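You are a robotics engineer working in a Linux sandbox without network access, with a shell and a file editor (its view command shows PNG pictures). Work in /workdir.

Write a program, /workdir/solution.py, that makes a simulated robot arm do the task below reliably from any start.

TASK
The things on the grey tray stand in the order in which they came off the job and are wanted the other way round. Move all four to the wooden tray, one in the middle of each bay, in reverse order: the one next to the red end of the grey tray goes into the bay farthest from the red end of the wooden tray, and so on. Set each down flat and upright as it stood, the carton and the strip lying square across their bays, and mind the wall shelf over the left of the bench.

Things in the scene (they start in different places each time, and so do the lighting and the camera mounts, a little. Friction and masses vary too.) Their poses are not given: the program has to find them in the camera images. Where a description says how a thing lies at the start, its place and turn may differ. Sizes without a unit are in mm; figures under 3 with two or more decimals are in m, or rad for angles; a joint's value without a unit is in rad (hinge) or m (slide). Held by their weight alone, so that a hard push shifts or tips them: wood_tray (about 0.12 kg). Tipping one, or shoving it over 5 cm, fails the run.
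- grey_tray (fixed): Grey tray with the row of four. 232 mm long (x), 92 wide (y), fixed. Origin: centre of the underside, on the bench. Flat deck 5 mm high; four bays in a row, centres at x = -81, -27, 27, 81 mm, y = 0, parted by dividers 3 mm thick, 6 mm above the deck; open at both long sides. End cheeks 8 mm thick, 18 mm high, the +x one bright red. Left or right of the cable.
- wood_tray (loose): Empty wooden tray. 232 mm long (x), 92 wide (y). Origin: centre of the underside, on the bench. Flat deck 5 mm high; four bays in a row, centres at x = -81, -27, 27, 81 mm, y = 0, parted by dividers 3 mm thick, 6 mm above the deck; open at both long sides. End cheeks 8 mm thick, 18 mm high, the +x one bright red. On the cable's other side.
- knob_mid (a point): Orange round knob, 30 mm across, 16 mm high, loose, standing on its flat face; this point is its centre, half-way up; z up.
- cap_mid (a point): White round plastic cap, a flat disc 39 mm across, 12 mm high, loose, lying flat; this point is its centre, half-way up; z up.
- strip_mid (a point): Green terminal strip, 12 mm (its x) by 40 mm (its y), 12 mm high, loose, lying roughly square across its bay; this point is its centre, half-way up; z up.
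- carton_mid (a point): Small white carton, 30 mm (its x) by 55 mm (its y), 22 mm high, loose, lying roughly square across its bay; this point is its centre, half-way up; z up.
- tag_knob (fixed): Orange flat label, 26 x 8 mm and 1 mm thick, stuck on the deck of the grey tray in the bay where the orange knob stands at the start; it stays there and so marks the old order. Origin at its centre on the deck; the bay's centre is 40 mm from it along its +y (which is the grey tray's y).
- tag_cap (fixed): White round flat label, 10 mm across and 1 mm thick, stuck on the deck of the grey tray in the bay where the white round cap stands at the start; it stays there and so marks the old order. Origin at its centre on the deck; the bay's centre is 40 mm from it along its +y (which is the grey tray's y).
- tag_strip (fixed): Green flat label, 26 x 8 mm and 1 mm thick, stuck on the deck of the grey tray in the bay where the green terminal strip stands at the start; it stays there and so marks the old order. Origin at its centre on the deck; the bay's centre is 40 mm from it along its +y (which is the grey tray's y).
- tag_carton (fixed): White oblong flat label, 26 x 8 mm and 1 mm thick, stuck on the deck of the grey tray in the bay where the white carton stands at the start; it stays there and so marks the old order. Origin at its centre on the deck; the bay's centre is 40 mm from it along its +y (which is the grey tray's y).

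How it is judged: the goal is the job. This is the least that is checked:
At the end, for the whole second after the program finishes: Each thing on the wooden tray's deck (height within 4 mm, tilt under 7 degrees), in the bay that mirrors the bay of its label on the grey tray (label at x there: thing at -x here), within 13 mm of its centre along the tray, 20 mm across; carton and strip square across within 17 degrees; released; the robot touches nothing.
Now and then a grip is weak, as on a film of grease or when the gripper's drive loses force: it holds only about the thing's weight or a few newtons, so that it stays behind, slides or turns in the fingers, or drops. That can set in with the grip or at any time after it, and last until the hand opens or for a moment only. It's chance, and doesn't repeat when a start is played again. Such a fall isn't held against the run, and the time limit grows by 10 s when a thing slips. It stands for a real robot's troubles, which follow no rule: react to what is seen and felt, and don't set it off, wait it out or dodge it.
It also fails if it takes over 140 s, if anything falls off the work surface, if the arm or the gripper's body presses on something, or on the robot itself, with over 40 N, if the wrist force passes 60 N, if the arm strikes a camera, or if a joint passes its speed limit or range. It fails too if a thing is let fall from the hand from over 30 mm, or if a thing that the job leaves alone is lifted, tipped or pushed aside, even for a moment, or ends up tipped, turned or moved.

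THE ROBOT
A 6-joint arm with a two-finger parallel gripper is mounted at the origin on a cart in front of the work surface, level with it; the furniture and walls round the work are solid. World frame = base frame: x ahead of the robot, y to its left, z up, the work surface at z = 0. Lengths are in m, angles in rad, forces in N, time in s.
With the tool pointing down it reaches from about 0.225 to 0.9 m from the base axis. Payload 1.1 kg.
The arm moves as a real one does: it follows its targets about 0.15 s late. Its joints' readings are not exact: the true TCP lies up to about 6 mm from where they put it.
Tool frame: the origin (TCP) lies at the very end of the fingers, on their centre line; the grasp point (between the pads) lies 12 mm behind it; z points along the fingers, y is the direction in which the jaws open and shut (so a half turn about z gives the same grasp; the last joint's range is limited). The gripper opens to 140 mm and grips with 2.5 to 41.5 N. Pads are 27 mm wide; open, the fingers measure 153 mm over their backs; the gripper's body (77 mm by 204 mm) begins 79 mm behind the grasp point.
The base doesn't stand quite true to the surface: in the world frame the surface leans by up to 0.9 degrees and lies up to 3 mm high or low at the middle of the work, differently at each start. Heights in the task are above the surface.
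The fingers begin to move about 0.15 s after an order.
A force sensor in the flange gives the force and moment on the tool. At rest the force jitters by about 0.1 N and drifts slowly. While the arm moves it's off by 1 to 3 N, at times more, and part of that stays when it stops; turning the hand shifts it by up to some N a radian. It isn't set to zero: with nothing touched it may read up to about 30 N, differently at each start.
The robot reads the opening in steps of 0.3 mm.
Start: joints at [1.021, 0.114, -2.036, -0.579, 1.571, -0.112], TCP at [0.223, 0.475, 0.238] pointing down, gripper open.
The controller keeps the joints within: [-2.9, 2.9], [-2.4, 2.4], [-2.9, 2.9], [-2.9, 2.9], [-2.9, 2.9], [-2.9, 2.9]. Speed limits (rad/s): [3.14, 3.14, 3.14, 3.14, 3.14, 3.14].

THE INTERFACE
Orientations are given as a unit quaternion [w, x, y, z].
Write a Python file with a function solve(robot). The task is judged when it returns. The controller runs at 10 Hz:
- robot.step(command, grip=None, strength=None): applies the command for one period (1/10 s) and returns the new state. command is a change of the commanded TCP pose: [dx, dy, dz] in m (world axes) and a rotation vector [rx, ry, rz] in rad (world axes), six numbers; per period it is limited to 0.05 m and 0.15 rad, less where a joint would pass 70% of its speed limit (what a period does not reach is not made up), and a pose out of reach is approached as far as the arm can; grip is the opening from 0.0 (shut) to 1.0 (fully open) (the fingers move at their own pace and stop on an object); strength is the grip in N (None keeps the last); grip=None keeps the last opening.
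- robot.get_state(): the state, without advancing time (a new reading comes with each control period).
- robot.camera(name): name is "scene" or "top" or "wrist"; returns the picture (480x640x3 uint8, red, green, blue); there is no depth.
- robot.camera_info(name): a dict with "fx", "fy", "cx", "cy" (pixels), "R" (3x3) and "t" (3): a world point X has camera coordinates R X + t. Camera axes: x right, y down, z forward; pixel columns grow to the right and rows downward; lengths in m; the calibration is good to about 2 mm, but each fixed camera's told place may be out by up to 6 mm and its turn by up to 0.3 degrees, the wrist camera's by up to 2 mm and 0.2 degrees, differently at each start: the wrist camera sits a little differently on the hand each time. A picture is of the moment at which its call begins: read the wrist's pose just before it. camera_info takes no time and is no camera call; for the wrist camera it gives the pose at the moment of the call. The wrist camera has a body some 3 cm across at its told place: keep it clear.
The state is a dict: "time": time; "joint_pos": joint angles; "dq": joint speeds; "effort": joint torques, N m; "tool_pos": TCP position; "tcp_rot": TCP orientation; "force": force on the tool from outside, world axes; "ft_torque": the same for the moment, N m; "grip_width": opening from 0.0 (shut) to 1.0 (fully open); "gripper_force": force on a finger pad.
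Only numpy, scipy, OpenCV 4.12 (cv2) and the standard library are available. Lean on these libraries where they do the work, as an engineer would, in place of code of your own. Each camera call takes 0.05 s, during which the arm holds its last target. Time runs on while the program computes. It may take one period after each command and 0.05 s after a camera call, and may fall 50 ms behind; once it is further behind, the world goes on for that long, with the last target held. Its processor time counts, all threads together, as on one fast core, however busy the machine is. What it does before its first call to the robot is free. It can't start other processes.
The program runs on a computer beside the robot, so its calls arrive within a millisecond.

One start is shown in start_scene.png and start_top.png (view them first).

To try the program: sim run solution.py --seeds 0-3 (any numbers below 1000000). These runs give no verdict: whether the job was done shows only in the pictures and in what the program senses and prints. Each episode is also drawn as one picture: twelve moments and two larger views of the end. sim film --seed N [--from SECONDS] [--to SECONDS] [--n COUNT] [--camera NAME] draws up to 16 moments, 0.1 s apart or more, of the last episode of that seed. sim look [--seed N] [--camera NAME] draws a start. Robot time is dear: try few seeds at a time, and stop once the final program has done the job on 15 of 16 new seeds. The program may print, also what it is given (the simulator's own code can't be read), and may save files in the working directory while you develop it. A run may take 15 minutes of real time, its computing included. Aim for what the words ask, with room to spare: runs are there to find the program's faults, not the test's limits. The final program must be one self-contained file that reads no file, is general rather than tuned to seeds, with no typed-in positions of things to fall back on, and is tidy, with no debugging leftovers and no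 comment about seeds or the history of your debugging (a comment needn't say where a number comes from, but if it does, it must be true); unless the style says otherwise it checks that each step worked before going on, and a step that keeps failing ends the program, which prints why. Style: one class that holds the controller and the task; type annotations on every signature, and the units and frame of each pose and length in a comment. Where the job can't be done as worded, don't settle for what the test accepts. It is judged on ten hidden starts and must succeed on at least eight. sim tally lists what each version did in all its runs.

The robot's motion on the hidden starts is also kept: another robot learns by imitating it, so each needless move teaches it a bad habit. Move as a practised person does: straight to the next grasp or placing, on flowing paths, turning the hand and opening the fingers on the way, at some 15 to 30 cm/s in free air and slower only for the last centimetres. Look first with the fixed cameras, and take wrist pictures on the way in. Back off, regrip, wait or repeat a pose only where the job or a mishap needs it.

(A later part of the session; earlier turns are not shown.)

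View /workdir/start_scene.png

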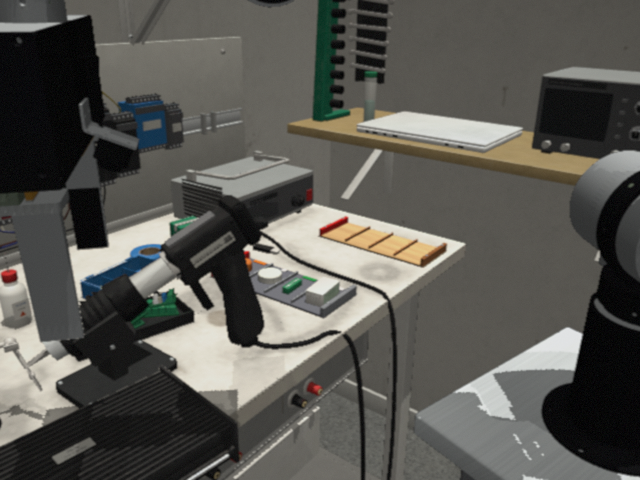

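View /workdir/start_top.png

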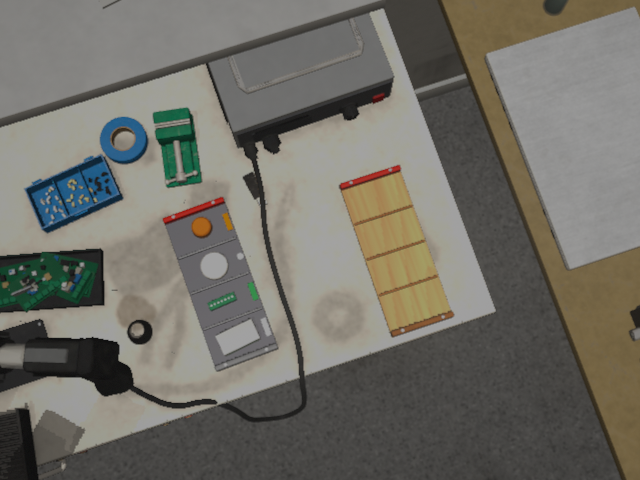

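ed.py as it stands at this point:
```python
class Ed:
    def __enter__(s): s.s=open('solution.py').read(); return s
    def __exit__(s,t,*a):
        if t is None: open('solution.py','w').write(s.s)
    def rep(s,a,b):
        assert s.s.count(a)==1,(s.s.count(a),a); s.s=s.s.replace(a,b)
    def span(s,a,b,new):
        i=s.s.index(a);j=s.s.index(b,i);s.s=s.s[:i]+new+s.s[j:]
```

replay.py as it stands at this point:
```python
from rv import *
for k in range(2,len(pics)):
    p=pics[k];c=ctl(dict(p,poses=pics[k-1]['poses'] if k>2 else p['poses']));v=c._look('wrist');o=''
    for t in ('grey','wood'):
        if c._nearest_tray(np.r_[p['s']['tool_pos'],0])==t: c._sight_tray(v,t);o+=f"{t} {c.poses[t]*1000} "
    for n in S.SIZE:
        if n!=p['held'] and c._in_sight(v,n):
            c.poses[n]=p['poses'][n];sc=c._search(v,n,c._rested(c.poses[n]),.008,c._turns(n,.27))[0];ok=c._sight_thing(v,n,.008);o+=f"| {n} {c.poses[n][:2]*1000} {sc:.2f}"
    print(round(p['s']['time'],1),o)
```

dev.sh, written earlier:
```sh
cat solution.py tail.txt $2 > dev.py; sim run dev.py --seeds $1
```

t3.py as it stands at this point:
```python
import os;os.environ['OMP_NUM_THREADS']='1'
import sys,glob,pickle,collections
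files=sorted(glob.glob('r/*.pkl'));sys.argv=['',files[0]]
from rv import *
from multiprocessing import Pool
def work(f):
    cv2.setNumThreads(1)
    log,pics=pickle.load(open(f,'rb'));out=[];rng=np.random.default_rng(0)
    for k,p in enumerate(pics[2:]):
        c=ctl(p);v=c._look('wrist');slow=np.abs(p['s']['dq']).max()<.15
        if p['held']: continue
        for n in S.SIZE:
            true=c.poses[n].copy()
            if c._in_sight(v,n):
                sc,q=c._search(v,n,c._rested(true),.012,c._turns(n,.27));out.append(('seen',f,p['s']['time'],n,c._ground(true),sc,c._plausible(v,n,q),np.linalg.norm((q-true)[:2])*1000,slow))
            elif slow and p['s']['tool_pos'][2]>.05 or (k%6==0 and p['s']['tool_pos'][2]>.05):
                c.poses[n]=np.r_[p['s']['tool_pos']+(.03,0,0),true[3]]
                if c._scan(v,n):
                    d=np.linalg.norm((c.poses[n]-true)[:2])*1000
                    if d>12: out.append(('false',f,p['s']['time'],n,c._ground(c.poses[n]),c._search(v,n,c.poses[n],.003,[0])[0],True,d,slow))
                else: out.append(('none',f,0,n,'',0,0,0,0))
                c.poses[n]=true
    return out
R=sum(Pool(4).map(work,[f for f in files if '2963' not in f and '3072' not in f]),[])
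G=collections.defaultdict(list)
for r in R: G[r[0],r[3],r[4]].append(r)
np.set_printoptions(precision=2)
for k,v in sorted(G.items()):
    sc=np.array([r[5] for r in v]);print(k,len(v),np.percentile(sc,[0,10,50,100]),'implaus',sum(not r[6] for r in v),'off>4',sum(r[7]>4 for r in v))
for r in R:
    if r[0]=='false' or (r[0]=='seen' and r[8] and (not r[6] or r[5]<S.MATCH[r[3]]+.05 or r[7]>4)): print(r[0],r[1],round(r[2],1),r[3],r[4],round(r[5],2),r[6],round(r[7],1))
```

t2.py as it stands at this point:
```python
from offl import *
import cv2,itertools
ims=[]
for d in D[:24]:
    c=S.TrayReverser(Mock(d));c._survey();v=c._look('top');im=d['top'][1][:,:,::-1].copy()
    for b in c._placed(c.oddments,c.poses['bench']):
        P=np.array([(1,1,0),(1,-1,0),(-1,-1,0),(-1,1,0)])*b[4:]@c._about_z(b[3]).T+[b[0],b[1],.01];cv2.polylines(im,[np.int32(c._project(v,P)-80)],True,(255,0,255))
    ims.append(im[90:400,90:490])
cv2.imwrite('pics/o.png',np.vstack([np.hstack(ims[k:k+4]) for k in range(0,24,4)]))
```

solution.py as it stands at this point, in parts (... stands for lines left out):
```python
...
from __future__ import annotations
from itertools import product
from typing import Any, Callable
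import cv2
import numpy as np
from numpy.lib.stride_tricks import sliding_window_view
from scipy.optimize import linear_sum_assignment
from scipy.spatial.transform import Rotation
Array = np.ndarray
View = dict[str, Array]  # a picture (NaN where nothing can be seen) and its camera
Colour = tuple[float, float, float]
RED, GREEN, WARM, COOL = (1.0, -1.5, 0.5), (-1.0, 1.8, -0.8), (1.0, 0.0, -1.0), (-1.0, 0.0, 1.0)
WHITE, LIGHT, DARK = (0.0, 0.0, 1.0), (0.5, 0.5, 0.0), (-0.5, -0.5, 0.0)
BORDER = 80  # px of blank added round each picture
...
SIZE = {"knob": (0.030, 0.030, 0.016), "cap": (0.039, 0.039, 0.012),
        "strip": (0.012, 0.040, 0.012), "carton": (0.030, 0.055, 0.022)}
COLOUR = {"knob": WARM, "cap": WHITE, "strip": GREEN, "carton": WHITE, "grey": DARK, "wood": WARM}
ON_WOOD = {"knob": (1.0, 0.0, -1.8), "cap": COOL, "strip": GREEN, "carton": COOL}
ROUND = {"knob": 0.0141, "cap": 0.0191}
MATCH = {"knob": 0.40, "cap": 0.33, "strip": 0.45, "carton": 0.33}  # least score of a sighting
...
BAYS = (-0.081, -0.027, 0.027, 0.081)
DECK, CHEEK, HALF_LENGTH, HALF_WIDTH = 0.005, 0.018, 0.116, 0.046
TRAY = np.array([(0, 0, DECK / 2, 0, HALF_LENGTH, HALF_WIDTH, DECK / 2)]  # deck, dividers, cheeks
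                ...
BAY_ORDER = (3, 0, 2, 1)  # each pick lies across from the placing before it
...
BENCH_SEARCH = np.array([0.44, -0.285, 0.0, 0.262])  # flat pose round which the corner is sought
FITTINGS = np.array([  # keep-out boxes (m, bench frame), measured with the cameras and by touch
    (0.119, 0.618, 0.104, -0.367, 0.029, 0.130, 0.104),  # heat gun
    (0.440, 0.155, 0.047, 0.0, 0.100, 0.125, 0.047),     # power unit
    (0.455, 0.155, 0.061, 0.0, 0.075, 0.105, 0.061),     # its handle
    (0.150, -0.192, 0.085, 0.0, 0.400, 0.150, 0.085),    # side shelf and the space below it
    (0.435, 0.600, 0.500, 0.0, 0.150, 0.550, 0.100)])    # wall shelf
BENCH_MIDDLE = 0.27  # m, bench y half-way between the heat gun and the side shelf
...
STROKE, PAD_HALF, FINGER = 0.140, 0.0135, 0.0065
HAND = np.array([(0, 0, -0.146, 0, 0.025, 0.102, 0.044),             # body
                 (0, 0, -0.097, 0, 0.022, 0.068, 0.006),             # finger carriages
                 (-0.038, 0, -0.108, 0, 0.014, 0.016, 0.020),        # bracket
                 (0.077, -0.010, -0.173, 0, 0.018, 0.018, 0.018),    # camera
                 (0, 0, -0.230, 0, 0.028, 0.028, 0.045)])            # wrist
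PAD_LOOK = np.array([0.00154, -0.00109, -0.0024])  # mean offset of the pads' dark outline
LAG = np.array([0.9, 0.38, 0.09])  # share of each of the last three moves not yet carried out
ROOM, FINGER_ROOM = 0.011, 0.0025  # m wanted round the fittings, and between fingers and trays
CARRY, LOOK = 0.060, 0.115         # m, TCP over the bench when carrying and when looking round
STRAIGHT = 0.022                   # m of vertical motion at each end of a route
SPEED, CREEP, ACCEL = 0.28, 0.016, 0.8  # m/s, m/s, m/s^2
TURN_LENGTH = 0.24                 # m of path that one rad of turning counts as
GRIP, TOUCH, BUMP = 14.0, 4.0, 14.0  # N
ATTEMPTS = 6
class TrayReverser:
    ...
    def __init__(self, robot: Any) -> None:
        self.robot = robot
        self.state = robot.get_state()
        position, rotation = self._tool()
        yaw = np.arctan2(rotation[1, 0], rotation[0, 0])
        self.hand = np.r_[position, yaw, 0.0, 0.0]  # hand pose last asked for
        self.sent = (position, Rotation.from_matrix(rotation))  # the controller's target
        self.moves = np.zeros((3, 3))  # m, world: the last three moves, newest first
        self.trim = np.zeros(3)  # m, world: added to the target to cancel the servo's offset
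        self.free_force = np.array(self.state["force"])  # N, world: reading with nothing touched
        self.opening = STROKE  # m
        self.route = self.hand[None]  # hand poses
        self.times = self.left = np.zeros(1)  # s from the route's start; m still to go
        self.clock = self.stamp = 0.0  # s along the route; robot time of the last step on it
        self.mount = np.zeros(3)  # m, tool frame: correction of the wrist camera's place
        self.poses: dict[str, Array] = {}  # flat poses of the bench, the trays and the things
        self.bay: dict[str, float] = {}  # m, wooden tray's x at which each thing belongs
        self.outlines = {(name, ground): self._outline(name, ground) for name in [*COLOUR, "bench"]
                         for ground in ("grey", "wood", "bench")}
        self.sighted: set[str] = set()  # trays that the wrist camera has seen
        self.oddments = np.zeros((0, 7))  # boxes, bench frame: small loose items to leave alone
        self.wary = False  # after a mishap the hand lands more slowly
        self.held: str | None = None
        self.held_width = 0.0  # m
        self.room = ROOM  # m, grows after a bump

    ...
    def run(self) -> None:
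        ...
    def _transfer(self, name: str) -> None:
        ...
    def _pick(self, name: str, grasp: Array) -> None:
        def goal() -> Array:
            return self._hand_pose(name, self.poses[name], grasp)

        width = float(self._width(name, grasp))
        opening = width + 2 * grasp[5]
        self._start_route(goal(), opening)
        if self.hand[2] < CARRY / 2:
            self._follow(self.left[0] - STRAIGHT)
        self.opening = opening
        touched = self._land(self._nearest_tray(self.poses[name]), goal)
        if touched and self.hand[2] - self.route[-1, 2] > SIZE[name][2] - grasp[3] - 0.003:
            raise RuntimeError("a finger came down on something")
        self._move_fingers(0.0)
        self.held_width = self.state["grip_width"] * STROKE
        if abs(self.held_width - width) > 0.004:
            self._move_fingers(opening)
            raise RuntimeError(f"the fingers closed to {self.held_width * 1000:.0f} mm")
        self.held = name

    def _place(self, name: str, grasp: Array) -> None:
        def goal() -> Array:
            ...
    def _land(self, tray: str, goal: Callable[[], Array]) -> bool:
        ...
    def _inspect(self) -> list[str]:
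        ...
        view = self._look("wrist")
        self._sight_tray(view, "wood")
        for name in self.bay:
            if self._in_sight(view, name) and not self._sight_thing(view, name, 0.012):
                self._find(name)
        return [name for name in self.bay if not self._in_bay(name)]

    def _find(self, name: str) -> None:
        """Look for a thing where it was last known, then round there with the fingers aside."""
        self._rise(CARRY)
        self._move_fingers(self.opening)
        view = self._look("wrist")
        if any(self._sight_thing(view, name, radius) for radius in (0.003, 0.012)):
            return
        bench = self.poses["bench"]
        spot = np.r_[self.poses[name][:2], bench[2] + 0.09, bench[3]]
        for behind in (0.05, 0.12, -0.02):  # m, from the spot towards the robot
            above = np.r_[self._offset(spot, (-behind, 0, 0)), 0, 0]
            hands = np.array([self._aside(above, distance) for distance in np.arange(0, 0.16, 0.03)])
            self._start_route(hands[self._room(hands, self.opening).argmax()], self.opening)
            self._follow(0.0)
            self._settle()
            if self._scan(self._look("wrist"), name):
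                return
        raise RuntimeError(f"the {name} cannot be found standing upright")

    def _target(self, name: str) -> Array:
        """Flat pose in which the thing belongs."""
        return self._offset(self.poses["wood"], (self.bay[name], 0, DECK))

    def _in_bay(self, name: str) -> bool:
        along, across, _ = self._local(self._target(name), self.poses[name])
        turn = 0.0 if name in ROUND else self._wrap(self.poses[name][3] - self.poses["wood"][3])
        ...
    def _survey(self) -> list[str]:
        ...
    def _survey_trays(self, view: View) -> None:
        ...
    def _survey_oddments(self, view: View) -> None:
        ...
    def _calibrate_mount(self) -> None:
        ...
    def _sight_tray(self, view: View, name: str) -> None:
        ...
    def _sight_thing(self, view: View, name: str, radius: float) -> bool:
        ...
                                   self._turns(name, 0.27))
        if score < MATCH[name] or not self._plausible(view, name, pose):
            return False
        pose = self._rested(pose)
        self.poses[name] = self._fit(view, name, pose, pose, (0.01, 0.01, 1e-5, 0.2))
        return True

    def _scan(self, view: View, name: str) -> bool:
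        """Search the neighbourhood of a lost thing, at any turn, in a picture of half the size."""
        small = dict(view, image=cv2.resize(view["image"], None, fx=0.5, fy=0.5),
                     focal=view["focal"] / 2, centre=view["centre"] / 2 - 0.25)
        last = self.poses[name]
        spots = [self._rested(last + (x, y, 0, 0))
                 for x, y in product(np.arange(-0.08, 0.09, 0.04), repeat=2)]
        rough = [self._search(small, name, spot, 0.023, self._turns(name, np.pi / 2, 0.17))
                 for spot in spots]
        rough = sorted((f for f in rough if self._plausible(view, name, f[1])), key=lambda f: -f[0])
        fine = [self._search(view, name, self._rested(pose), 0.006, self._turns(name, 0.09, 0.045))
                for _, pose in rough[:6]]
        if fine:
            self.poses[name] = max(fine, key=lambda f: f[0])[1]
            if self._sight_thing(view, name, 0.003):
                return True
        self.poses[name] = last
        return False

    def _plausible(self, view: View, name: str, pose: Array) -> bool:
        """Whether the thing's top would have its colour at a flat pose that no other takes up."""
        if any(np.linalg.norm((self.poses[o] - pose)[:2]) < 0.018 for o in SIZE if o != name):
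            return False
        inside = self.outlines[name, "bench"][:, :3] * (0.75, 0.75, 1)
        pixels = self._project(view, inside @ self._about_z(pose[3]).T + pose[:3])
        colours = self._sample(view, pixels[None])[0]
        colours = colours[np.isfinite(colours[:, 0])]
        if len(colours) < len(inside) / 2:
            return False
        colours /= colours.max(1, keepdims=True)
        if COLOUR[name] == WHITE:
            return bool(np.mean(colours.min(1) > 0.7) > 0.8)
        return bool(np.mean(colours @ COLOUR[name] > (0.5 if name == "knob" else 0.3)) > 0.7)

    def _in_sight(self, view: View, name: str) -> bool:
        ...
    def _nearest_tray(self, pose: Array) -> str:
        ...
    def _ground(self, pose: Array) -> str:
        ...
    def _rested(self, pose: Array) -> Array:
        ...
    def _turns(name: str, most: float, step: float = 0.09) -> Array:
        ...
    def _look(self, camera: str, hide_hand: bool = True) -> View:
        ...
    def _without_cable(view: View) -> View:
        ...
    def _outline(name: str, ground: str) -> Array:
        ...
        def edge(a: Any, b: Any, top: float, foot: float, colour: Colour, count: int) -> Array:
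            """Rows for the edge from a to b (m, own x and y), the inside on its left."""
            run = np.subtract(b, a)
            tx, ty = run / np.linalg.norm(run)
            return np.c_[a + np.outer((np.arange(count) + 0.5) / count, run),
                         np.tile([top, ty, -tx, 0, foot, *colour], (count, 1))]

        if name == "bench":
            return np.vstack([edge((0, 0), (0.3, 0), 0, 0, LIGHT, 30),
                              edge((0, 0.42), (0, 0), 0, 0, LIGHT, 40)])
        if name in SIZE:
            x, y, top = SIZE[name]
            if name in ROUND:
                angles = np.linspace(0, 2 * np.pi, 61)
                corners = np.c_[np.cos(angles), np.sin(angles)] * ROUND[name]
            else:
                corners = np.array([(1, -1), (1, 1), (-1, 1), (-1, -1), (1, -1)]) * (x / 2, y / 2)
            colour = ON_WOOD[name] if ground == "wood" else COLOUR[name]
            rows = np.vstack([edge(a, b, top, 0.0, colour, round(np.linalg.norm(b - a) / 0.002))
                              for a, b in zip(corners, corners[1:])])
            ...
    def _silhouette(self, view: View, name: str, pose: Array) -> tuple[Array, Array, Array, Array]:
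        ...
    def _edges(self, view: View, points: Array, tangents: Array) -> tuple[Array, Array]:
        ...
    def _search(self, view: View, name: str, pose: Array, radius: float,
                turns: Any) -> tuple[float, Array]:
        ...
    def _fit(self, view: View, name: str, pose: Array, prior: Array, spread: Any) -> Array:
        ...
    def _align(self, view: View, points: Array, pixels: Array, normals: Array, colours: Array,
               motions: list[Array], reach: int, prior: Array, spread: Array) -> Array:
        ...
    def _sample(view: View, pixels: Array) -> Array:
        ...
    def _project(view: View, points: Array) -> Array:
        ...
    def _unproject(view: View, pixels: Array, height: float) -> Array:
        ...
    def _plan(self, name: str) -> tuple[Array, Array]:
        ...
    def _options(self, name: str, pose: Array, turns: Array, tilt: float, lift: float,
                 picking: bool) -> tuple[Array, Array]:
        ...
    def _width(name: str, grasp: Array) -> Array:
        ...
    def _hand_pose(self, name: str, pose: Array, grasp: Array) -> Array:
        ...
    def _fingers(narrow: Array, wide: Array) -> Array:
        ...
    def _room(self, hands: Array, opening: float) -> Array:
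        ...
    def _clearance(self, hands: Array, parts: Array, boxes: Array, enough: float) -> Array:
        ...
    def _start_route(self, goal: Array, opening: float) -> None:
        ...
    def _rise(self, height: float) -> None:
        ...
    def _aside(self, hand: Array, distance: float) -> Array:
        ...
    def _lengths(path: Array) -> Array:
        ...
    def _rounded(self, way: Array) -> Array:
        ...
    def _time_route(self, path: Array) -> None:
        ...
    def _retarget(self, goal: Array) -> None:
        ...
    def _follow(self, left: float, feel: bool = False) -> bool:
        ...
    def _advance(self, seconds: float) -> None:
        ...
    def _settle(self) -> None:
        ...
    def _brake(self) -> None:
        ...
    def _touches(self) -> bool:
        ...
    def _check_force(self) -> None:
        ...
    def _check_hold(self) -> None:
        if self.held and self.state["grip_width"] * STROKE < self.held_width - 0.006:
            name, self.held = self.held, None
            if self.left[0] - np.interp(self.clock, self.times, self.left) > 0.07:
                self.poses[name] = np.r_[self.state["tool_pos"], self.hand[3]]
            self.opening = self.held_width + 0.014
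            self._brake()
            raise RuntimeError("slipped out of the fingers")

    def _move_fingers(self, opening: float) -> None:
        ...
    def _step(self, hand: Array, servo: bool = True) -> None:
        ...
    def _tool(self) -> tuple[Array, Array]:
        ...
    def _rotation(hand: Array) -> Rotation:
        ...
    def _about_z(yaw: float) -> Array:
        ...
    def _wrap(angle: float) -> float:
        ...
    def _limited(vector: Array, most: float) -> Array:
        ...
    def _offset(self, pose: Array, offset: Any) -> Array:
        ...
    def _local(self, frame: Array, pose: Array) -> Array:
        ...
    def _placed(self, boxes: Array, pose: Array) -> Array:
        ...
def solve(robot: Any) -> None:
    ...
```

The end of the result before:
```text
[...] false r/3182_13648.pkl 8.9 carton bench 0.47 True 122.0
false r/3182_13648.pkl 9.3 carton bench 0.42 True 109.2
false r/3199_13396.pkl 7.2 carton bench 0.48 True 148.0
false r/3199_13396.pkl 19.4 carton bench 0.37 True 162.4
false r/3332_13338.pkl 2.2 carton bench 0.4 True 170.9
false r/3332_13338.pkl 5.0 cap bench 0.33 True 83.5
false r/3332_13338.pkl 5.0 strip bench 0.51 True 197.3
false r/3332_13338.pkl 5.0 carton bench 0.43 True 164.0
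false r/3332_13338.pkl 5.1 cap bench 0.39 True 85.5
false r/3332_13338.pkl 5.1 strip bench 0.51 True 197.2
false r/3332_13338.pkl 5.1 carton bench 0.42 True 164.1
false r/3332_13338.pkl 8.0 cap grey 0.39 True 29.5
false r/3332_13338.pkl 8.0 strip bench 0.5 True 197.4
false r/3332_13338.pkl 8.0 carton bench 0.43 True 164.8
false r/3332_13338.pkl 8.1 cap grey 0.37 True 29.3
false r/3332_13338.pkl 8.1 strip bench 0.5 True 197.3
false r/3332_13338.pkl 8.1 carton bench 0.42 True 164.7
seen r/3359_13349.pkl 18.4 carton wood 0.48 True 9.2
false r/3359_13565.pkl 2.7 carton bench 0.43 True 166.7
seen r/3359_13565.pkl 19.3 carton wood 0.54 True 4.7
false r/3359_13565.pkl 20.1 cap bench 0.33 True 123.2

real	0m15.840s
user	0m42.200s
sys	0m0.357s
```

```bash
cd /workdir; python3 - <<'E'
from ed import Ed
with Ed() as e:
    e.span("    def _find(","    def _target",'''    def _find(self, name: str) -> None:
        """Look for a thing where it was left, or else all round from places behind that spot."""
        self._rise(CARRY)
        self._move_fingers(self.opening)
        views = [self._look("wrist")]
        if not self.astray and any(self._sight_thing(views[0], name, r) for r in (0.003, 0.012)):
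            return
        bench = self.poses["bench"]
        spot = np.r_[self.poses[name][:2], bench[2] + 0.09, bench[3]]
        for offset in ((-0.05, 0, 0), (-0.10, 0.04, 0), (-0.02, -0.05, 0)):  # m, bench axes
            above = np.r_[self._offset(spot, offset), 0, 0]
            hands = np.array([self._aside(above, distance) for distance in np.arange(0, 0.16, 0.03)])
            self._start_route(hands[self._room(hands, self.opening).argmax()], self.opening)
            self._follow(0.0)
            self._settle()
            views.append(self._look("wrist"))
            if self._scan(views, name):
                return
        raise RuntimeError(f"the {name} cannot be found standing upright")

''')
    e.span("    def _scan(","    def _plausible",'''    def _scan(self, views: list[View], name: str) -> bool:
        """Search the last view round a lost thing, at any turn; an earlier view must agree.

        Shadows and flat marks can pass for a white thing in one view, but they move in another.
        """
        view, last = views[-1], self.poses[name]
        small = dict(view, image=cv2.resize(view["image"], None, fx=0.5, fy=0.5),
                     focal=view["focal"] / 2, centre=view["centre"] / 2 - 0.25)
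        spots = [self._rested(last + (x, y, 0, 0))
                 for x, y in product(np.arange(-0.08, 0.09, 0.04), repeat=2)]
        rough = [self._search(small, name, spot, 0.023, self._turns(name, np.pi / 2, 0.17))
                 for spot in spots]
        rough = sorted((f for f in rough if self._plausible(view, name, f[1])), key=lambda f: -f[0])
        agreed = []
        for _, pose in rough[:8]:
            score, pose = self._search(view, name, self._rested(pose), 0.006,
                                       self._turns(name, 0.09, 0.045))
            second = max(self._search(other, name, pose, 0.002, (0.0,))[0] for other in views[:-1])
            if min(score, second) > MATCH[name] and self._plausible(view, name, pose):
                agreed.append((score + second, pose))
        if agreed:
            pose = self._rested(max(agreed, key=lambda f: f[0])[1])
            self.poses[name] = self._fit(view, name, pose, pose, (0.01, 0.01, 1e-5, 0.2))
        return bool(agreed)

''')
    e.rep("        self.held: str | None = None","        self.astray = False  # whether the thing in work may be far from its last known pose\n        self.held: str | None = None")
    e.rep("        self._start_route(goal(), opening)\n","        self.astray = True\n        self._start_route(goal(), opening)\n")
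    e.rep("        self.held = name\n","        self.held, self.astray = name, False\n")
    e.rep('''                self.poses[name] = np.r_[self.state["tool_pos"], self.hand[3]]
''','''                self.poses[name], self.astray = np.r_[self.state["tool_pos"], self.hand[3]], True
''')
    e.rep('''            rows = np.vstack([edge(a, b, top, 0.0, colour, round(np.linalg.norm(b - a) / 0.002))
                              for a, b in zip(corners, corners[1:])])''','''            rows = np.vstack([edge(a, b, top, 0.0, colour, min(round(np.linalg.norm(b - a) / 0.0016), 16))
                              for a, b in zip(corners, corners[1:])])''')
s=open('t3.py').read()
s=s.replace("if c._scan(v,n):","if c._scan([ctl(o)._look('wrist') for o in [o for o in pics[2:] if .035<np.linalg.norm((o['s']['tool_pos']-p['s']['tool_pos'])[:2])<.13 and not o['held'] and np.abs(o['poses'][n]-true).max()<.01][:2] or [pics[1]]]+[v],n):")
open('t3.py','w').write(s)
E
python3 t3.py; python3 offl.py | tail -1
```

```text
('false', 'carton', 'bench') 1 [0.4 0.4 0.4 0.4] implaus 0 off>4 1
('none', 'cap', '') 13 [0. 0. 0. 0.] implaus 13 off>4 0
('none', 'carton', '') 20 [0. 0. 0. 0.] implaus 20 off>4 0
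('none', 'knob', '') 19 [0. 0. 0. 0.] implaus 19 off>4 0
('none', 'strip', '') 18 [0. 0. 0. 0.] implaus 18 off>4 0
('seen', 'cap', 'bench') 2 [0.55 0.56 0.6  0.65] implaus 0 off>4 0
('seen', 'cap', 'grey') 36 [0.34 0.41 0.55 0.72] implaus 0 off>4 1
('seen', 'cap', 'wood') 20 [0.38 0.54 0.65 0.7 ] implaus 0 off>4 0
('seen', 'carton', 'grey') 22 [0.32 0.38 0.5  0.74] implaus 0 off>4 3
('seen', 'carton', 'wood') 20 [0.45 0.5  0.68 0.73] implaus 0 off>4 3
('seen', 'knob', 'grey') 27 [0.69 0.71 0.77 0.81] implaus 0 off>4 0
('seen', 'knob', 'wood') 26 [0.58 0.63 0.68 0.82] implaus 0 off>4 0
('seen', 'strip', 'bench') 4 [0.61 0.62 0.63 0.69] implaus 0 off>4 0
('seen', 'strip', 'grey') 20 [0.6  0.64 0.72 0.79] implaus 0 off>4 0
('seen', 'strip', 'wood') 21 [0.61 0.62 0.66 0.79] implaus 0 off>4 0
seen r/3018_13518.pkl 6.3 carton wood 0.7 True 4.0
seen r/3359_13349.pkl 18.4 carton wood 0.45 True 9.2
false r/3359_13565.pkl 2.7 carton bench 0.4 True 157.7
seen r/3359_13565.pkl 19.3 carton wood 0.49 True 4.6
[0.009 0.002 0.007 0.002 0.001] [0.011 0.005 0.011 0.153 0.031] [0.011 0.003 0.011 0.013 0.002]
```

```bash
cd /workdir; mkdir -p old; cp r/* old/; sh dev.sh 5,9,7,23 hook1.txt
```

```text
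seed 5: ran (59.96 s, 2.96 s of it while the program computed)
  peaks (forces smoothed over 0.04 s; joint_speed as a share of its limit): {'wrist_N': 15.54, 'joint_speed': 0.38}
  printed:
    0.0 knob -0.081 [0. 0. 0.] [ 4. 10. 17.] -> [0. 0. 0.] [4. 0. 7.]
        DROP knob at 0.28 t=5.1
    knob: slipped out of the fingers
        6.9 found knob on bench [616. -77.  -1. 131.] score 0.73
    6.9 knob -0.081 [0. 0. 0.] [4. 0. 7.] -> [0. 0. 0.] [4. 0. 7.]
        touch place dz -1.0 F [-3.5  0.2 13.4]
    11.4 strip 0.081 [0. 0. 0.] [ 4.  5. 12.] -> [0. 0. 0.] [4. 0. 7.]
        DROP strip at 0.36 t=14.0
    strip: slipped out of the fingers
        17.2 found strip on bench [ 532. -109.   -1.  362.] score 0.65
    17.2 strip 0.081 [-90.   0.   0.] [4. 0. 7.] -> [-90.   0.   0.] [4. 0. 7.]
        touch place dz 4.4 F [-3.5  0.6  7.8]
        touch PICK dz 4.4 F [-1.6  0.6  5.1]
    strip: not seen in the middle of its bay after the release
        25.4 found strip on wood [617.  31.   7. 111.] score 0.00
    25.4 cap -0.027 [0. 0. 0.] [ 4. 10. 17.] -> [0. 0. 0.] [4. 0. 7.]
        DROP cap at 0.52 t=28.5
    cap: slipped out of the fingers
        30.7 found cap on bench [559. -80.  -1. 116.] score 0.20
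    30.7 cap -0.027 [-79.   0.   0.] [ 4. -5.  8.] -> [0. 0. 0.] [4. 0. 7.]
        touch place dz -1.3 F [-1.3 -0.1  4.8]
    cap: not seen in the middle of its bay after the release
        37.6 found cap on wood [497.  18.   5. 112.] score 0.54
    37.6 cap -0.027 [ 0. 10.  0.] [4. 0. 7.] -> [ 0. 10.  0.] [4. 0. 7.]
        touch place dz -1.1 F [-1.7 -0.4  6.1]
    41.2 carton 0.027 [0. 0. 0.] [ 5. 10. 17.] -> [0. 0. 0.] [5. 0. 7.]
    carton: slipped out of the fingers
        46.9 found carton on grey [ 551. -174.    4.  234.] score 0.09
    46.9 carton 0.027 [0. 0. 0.] [5. 0. 7.] -> [0. 0. 0.] [5. 0. 7.]
        DROP carton at 0.39 t=49.8
    carton: slipped out of the fingers
        51.9 found carton on bench [ 556. -105.   -1.  258.] score 0.11
    51.9 carton 0.027 [-90.   0.   0.] [9. 0. 7.] -> [-90.   0.   0.] [9. 0. 7.]
        touch place dz -0.1 F [-2.2  0.1  6.3]
    Done
    strip [ 1.7 -0.9] -0  carton [1.2 1.3] -0  cap [1.2 0.8] 0  knob [0.2 0.9] 0
    r/2963_13581.pkl
seed 9: ran (49.54 s, 2.39 s of it while the program computed)
  peaks (forces smoothed over 0.04 s; joint_speed as a share of its limit): {'wrist_N': 14.34, 'joint_speed': 0.49}
  printed:
    0.0 cap -0.081 [ 0. 20.  0.] [4. 0. 7.] -> [22. 20.  0.] [4. 0. 7.]
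        DROP cap at 0.50 t=5.1
    cap: slipped out of the fingers
        7.2 found cap on bench [540.  38.  -1. 607.] score 0.01
    7.2 cap -0.081 [ 0. 20.  0.] [4. 0. 7.] -> [22. 20.  0.] [4. 0. 7.]
        touch place dz 0.7 F [-0.6 -0.2  4.9]
    11.7 knob 0.081 [0. 0. 0.] [4. 0. 7.] -> [0. 0. 0.] [4. 0. 7.]
        DROP knob at 0.55 t=14.8
    knob: slipped out of the fingers
        16.8 found knob on bench [535.  34.   1. 310.] score 0.64
    16.8 knob 0.081 [0. 0. 0.] [4. 0. 7.] -> [0. 0. 0.] [4. 0. 7.]
        touch place dz 1.8 F [-1.4 -0.9  5.8]
    20.8 carton -0.027 [-90.   0.   0.] [9. 0. 7.] -> [-90.   0.   0.] [9. 0. 7.]
        DROP carton at 0.30 t=24.2
    carton: slipped out of the fingers
        30.4 found carton on grey [602. -16.   6. 290.] score 0.04
    30.4 carton -0.027 [-90.   0.   0.] [9. 0. 7.] -> [-90.   0.   0.] [9. 0. 7.]
        touch place dz 1.5 F [-3.8 -0.2 11.3]
    36.3 strip 0.027 [0. 0. 0.] [4. 0. 7.] -> [0. 0. 0.] [4. 0. 7.]
        DROP strip at 0.35 t=39.7
    strip: slipped out of the fingers
        41.6 found strip on bench [539.  -3.   1. 282.] score 0.58
    41.6 strip 0.027 [-90.   0.   0.] [4. 0. 7.] -> [-90.   0.   0.] [4. 0. 7.]
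        touch place dz 0.4 F [-2.2 -0.8  9.1]
    Done
    knob [1.3 0.6] 0  strip [ 2.3 -0.4] -0  carton [-0.5  0.2] -0  cap [-0.6  0.9] 0
    r/3072_13579.pkl
seed 7: ran (41.89 s, 0.99 s of it while the program computed)
  peaks (forces smoothed over 0.04 s; joint_speed as a share of its limit): {'wrist_N': 15.19, 'joint_speed': 0.32}
  printed:
    0.0 strip -0.081 [0. 0. 0.] [ 4.  5. 12.] -> [0. 0. 0.] [4. 0. 7.]
        DROP strip at 0.22 t=4.8
    strip: slipped out of the fingers
        6.6 found strip on grey [ 662. -141.    7.  103.] score 0.70
    6.6 strip -0.081 [0. 0. 0.] [4. 0. 7.] -> [0. 0. 0.] [4. 0. 7.]
        touch place dz -0.5 F [-1.6  0.6  8.5]
    11.5 cap 0.081 [0. 0. 0.] [4. 0. 7.] -> [0. 0. 0.] [4. 0. 7.]
        DROP cap at 0.26 t=13.9
    cap: slipped out of the fingers
        16.7 found cap on grey [ 517. -142.    7.  245.] score 0.12
    16.7 cap 0.081 [ 0. 20.  0.] [4. 0. 7.] -> [ 0. 20.  0.] [4. 0. 7.]
        touch place dz -1.6 F [-3.7 -0.9 12.9]
    21.5 knob -0.027 [0. 0. 0.] [4. 0. 7.] -> [0. 0. 0.] [4. 0. 7.]
        DROP knob at 0.57 t=24.3
    knob: slipped out of the fingers
        26.6 found knob on bench [534. -55.   3. 318.] score 0.64
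    26.6 knob -0.027 [0. 0. 0.] [4. 0. 7.] -> [0. 0. 0.] [4. 0. 7.]
        touch place dz 0.4 F [-3.3 -0.  13. ]
    30.6 carton 0.027 [0. 0. 0.] [5. 0. 7.] -> [0. 0. 0.] [5. 0. 7.]
        DROP carton at 0.17 t=32.8
    carton: slipped out of the fingers
        34.8 found carton on grey [ 560. -163.    7.  188.] score 0.10
    34.8 carton 0.027 [0. 0. 0.] [5. 0. 7.] -> [0. 0. 0.] [5. 0. 7.]
        touch place dz 1.0 F [-2.1 -0.3  6.1]
    Done
    cap [1.1 0. ] 0  carton [-0.4  1. ] 0  knob [1.1 0.2] 0  strip [1.2 0.6] 1
    r/3113_13289.pkl
seed 23: ran (45.56 s, 0.96 s of it while the program computed)
  peaks (forces smoothed over 0.04 s; joint_speed as a share of its limit): {'wrist_N': 11.78, 'joint_speed': 0.39}
  printed:
    0.0 cap -0.081 [0. 0. 0.] [4. 0. 7.] -> [0. 0. 0.] [4. 0. 7.]
        DROP cap at 0.39 t=4.3
    cap: slipped out of the fingers
        6.1 found cap on bench [538. 101.   4. 140.] score 0.10
    6.1 cap -0.081 [-22. -10.   3.] [4. 0. 3.] -> [  0. -10.   0.] [4. 0. 7.]
        touch place dz 2.1 F [-1.9  0.3  7.4]
    10.6 carton 0.081 [-90. -20.  -3.] [15.  0.  7.] -> [-90. -20.   0.] [15.  0.  3.]
        DROP carton at 0.25 t=13.9
    carton: slipped out of the fingers
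        18.0 found carton on grey [  430.   137.     4. -2945.] score 0.05
    18.0 carton 0.081 [-90.   0.   0.] [9. 0. 3.] -> [-90.   0.   0.] [9. 0. 3.]
        touch place dz -0.6 F [-2.9  0.2  8. ]
    24.0 knob -0.027 [0. 0. 0.] [4. 0. 7.] -> [0. 0. 0.] [4. 0. 7.]
        DROP knob at 0.30 t=27.3
    knob: slipped out of the fingers
        29.2 found knob on grey [522. 132.   7. 145.] score 0.75
    29.2 knob -0.027 [0. 0. 0.] [4. 0. 7.] -> [0. 0. 0.] [4. 0. 7.]
        touch place dz -1.3 F [-2.5  1.   8.9]
    33.7 strip 0.027 [  0. -10.   0.] [4. 0. 7.] -> [  0. -10.   0.] [4. 0. 7.]
        DROP strip at 0.31 t=36.3
    strip: slipped out of the fingers
        38.3 found strip on grey [484. 140.   7. 172.] score 0.51
    38.3 strip 0.027 [  0. -20.   0.] [ 4. -5. 12.] -> [  0. -20.   0.] [4. 0. 7.]
        touch place dz -2.9 F [-0.4 -0.1  4.2]
    Done
    carton [2.3 0. ] -0  strip [-0.   0.1] -0  knob [ 1.6 -0.1] 0  cap [ 0.2 -0.6] 0
    r/2956_13610.pkl
seed 5 drawn, picture: /workdir/pics/film_53_5.png
seed 7 drawn, picture: /workdir/pics/film_53_7.png
seed 9 drawn, picture: /workdir/pics/film_53_9.png
seed 23 drawn, picture: /workdir/pics/film_53_23.png
4 run
```

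```bash
cd /workdir; cat > fin.py <<'E'
import pickle,sys,cv2,numpy as np
ims=[]
for a in sys.argv[1:]:
    f,_,t=a.partition(':');log,pics=pickle.load(open(f,'rb'));p=min(pics,key=lambda p:abs(p['s']['time']-float(t or 999)))
    im=cv2.resize(p['im'][70:450,190:490,::-1],None,fx=1.5,fy=1.5,interpolation=cv2.INTER_CUBIC)
    if not t:
        import solution as S
        class M:
            get_state=lambda s:pics[0]['s'];camera_info=lambda s,c:pics[0]['i'];camera=lambda s,c:pics[0]['im']
        c=S.TrayReverser(M());v=c._look('top');g=pics[1]['poses']['grey']
        G=np.stack(np.meshgrid(np.arange(.125,-.125,-.001),np.arange(.05,-.05,-.001),[.01],indexing='ij'),-1).reshape(-1,3)
        im[:250,:100]=np.nan_to_num(c._sample(v,c._project(v,G@c._about_z(g[3]).T+g[:3]).reshape(250,100,2)))[:,:,::-1].clip(0,255)
    cv2.putText(im,a[2:],(110,20),0,.6,(0,0,255),2);ims.append(im)
ims+=[ims[0]*0]*(-len(ims)%4)
cv2.imwrite('pics/o.png',np.vstack([np.hstack(ims[k:k+4]) for k in range(0,len(ims),4)]))
E
python3 fin.py r/2963_13581.pkl r/3072_13579.pkl r/3113_13289.pkl r/2956_13610.pkl r/2963_13581.pkl:22 r/2963_13581.pkl:22.8 r/2963_13581.pkl:36.3 r/2963_13581.pkl:45 r/3072_13579.pkl:25.1  r/3072_13579.pkl:26.4 r/3072_13579.pkl:28 r/3072_13579.pkl:30; python3 replay.py r/2963_13581.pkl | sed -n 12,45p | cut -c1-170
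```

View /workdir/pics/o.png

```text
17.2 wood [535.   22.3   0.1 112.5] | knob [454.3  13.9] 0.75| strip [ 531.5 -108.8] 0.71
19.3 grey [ 578.3 -177.6   -1.2  167.5] | cap [ 601.1 -174.2] 0.68| strip [ 532.2 -109.3] 0.71| carton [ 554.7 -185.2] 0.73
21.6 wood [534.4  22.5   1.4 112.2] 
22.5 wood [534.3  22.4   2.  113.5] 
23.4 wood [534.3  22.5   1.4 114. ] | strip [614.7  31.6] 0.62
25.4 wood [534.3  22.7  -0.1 113.2] | strip [616.8  31.3] 0.70
26.7 grey [ 577.9 -176.8   -1.1  165.8] | cap [ 600.8 -173.4] 0.47
29.9 wood [534.2  22.6   0.4 112.2] | knob [453.8  13.8] 0.64| strip [616.6  31.1] 0.54
30.7 wood [534.9  22.4   0.3 112.9] | cap [557.8 -75.9] 0.37
32.5 grey [ 578.1 -177.3   -1.2  167.1] | cap [557.4 -73.2] 0.39| carton [ 554.5 -185.1] 0.46
35.4 wood [534.2  22.6   0.4 112.9] | strip [616.7  31.2] 0.55
36.7 wood [534.2  22.8   0.4 112.4] | strip [616.8  31.3] 0.52
37.6 wood [534.2  22.6   0.4 112.2] | knob [453.7  13.7] 0.66| cap [497.3  18. ] 0.55| strip [616.7  31.1] 0.55
38.1 wood [534.2  22.6   0.5 111.7] | cap [498.5  17.7] 0.40| strip [616.7  31.1] 0.50
39.8 wood [534.2  22.6   0.3 112.2] | strip [616.6  31.2] 0.52
41.2 wood [534.2  22.8   0.5 111.5] | cap [509.3  19.7] 0.46| strip [616.6  31.2] 0.50
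42.4 grey [ 575.2 -177.6   -1.1  166.8] 
44.5 grey [ 575.2 -177.9   -1.6  166.2] | cap [509.2  20.8] 0.61| strip [617.   31.6] 0.51
45.5 grey [ 575.2 -178.    -0.8  167.6] | carton [ 552.3 -176.7] 0.35
46.9 grey [ 575.3 -178.2   -1.   167.7] | knob [455.1  13.4] 0.60| carton [ 551.3 -174. ] 0.65
48.3 grey [ 575.2 -177.6   -1.2  166.9] | carton [ 551.2 -173.4] 0.50
50.9 wood [534.4  23.    0.2 111.8] | cap [508.2  20.5] 0.62| strip [617.   31.5] 0.66
51.9 wood [534.9  22.6   0.3 113. ] | cap [509.1  20.4] 0.54| strip [616.7  30.7] 0.50| carton [ 556.  -104.8] 0.61
54.2 grey [ 577.9 -177.6   -0.8  167.2] | carton [ 556.4 -104.2] 0.57
56.3 wood [534.8  22.4   0.2 112.9] | knob [454.2  14.3] 0.64| strip [617.6  31.3] 0.58
57.7 wood [535.   22.2   1.6 113.2] | knob [455.8  13.8] 0.64| strip [617.8  31.1] 0.53
58.6 wood [535.5  22.4   0.1 112.3] | knob [455.   14.2] 0.70| cap [509.8  20.3] 0.62| strip [617.8  30.7] 0.57| carton [563.3  26.8] 0.64
```

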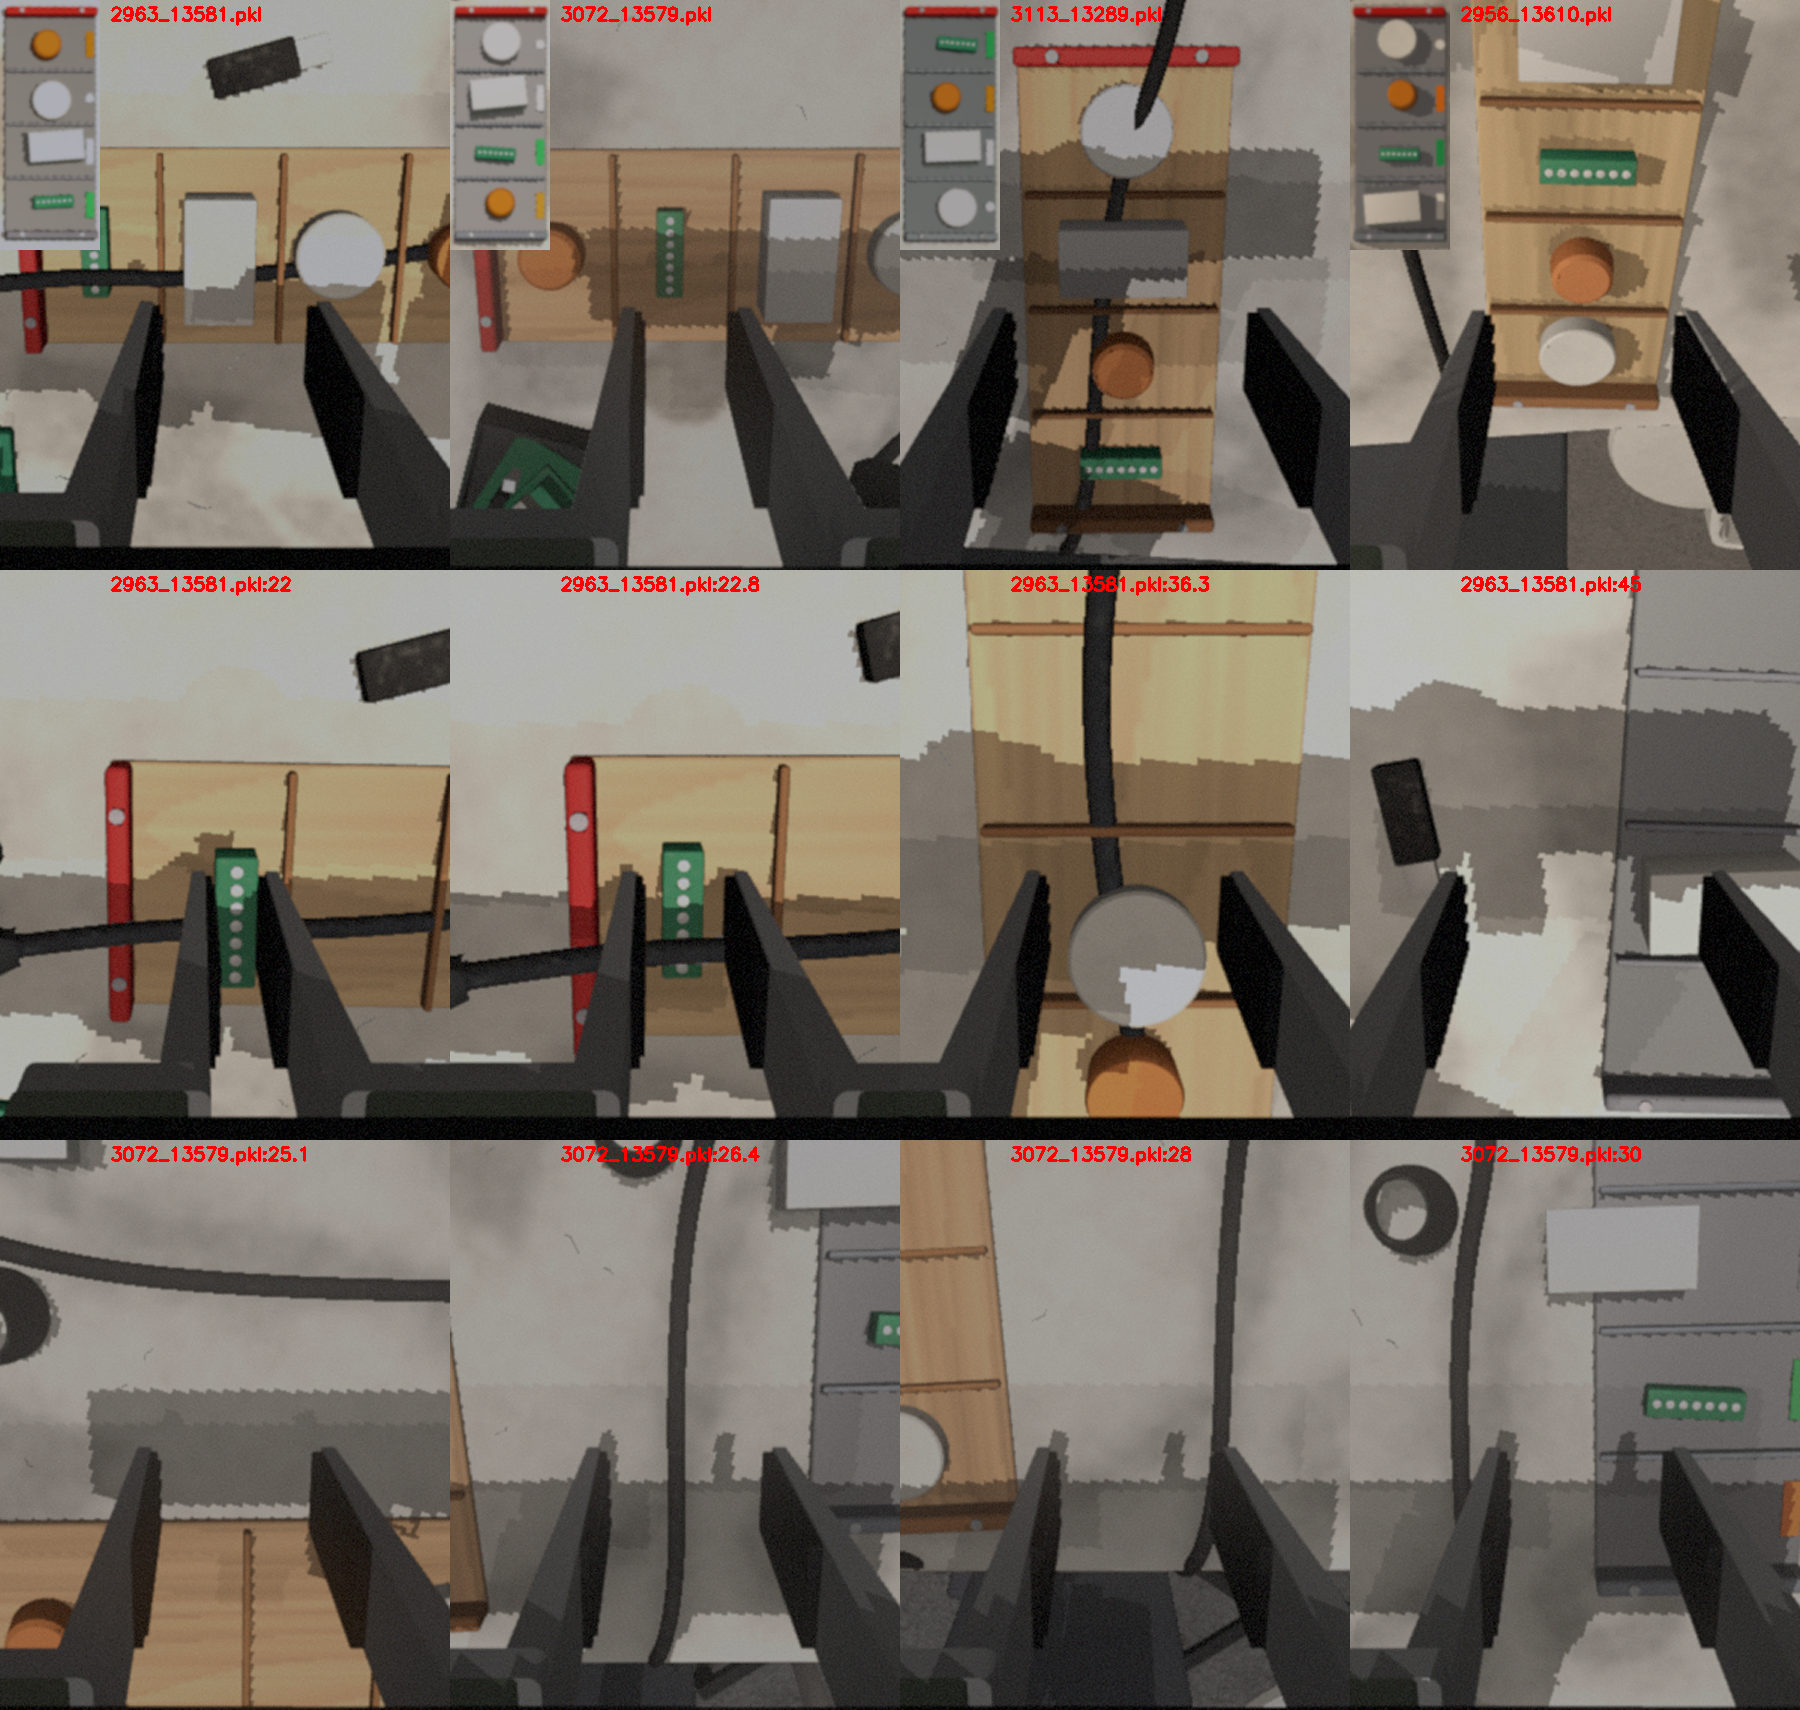

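```bash
cd /workdir; cat > t4.py <<'E'
import pickle,glob,numpy as np
np.set_printoptions(precision=0,suppress=True,linewidth=200)
mx=[]
for f in glob.glob('r/*.pkl'):
    log,pics=pickle.load(open(f,'rb'))
    for k in range(5,len(log)-3):
        l=log[k]
        if l['hand'][2]-l['end'][2]<.03 and .006<l['tool_pos'][2]-l['end'][2] and l['cmd'][2]<0 and (l['force']-l['ff'])[2]<4: mx.append((l['force']-l['ff'])[2])
        if log[k-1]['held'] and not l['held'] and l['tool_pos'][2]>.04:
            n=log[k-1]['held'];nxt=[j for j in range(k,len(log)) if log[j]['held']==n]
            if not nxt: continue
            P=log[nxt[0]]['tool_pos'][:2];print(f,n,np.array([np.linalg.norm(log[k-1-j]['hand'][:2]-P)*1000 for j in range(7)]))
print(len(mx),np.percentile(mx,[50,99,100])*100)
E
python3 t4.py
```

```text
r/2956_13610.pkl cap [83. 55. 27.  3. 30. 57. 83.]
r/2956_13610.pkl carton [82. 54. 27.  9. 31. 45. 45.]
r/2956_13610.pkl knob [80. 52. 24.  5. 29. 38. 38.]
r/2956_13610.pkl strip [83. 55. 27.  3. 27. 37. 37.]
r/3182_13648.pkl strip [85. 57. 30.  8. 28. 56. 84.]
r/3182_13648.pkl knob [82. 55. 27.  3. 10. 10. 10.]
r/3182_13648.pkl carton [11.  7.  7.  7.  7.  7.  7.]
r/3182_13648.pkl cap [80. 52. 25.  8. 33. 58. 68.]
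r/3332_13338.pkl knob [11.  1.  1.  1.  1.  1.  1.]
r/3332_13338.pkl knob [10.  1.  1.  1.  1.  1.  1.]
r/2963_13581.pkl knob [55. 36. 33. 50. 72. 81. 81.]
r/2963_13581.pkl strip [63. 36. 11. 23. 50. 75. 85.]
r/2963_13581.pkl cap [88. 60. 32.  4. 24. 52. 78.]
r/2963_13581.pkl carton [10.  1.  1.  1.  1.  1.  1.]
r/2963_13581.pkl carton [78. 50. 22.  5. 33. 59. 69.]
r/3072_13579.pkl cap [80. 53. 27.  3. 27. 54. 80.]
r/3072_13579.pkl knob [84. 57. 30. 12. 31. 58. 85.]
r/3072_13579.pkl carton [92. 64. 38. 16. 25. 35. 35.]
r/3072_13579.pkl strip [85. 57. 29.  2. 26. 52. 62.]
r/3113_13289.pkl strip [86. 59. 32.  6.  3.  3.  3.]
r/3113_13289.pkl cap [81. 53. 26.  6. 29. 38. 38.]
r/3113_13289.pkl knob [74. 54. 27.  2. 28. 55. 83.]
r/3113_13289.pkl carton [67. 40. 15.  5.  5.  5.  5.]
468 [-14.  76. 124.]
```

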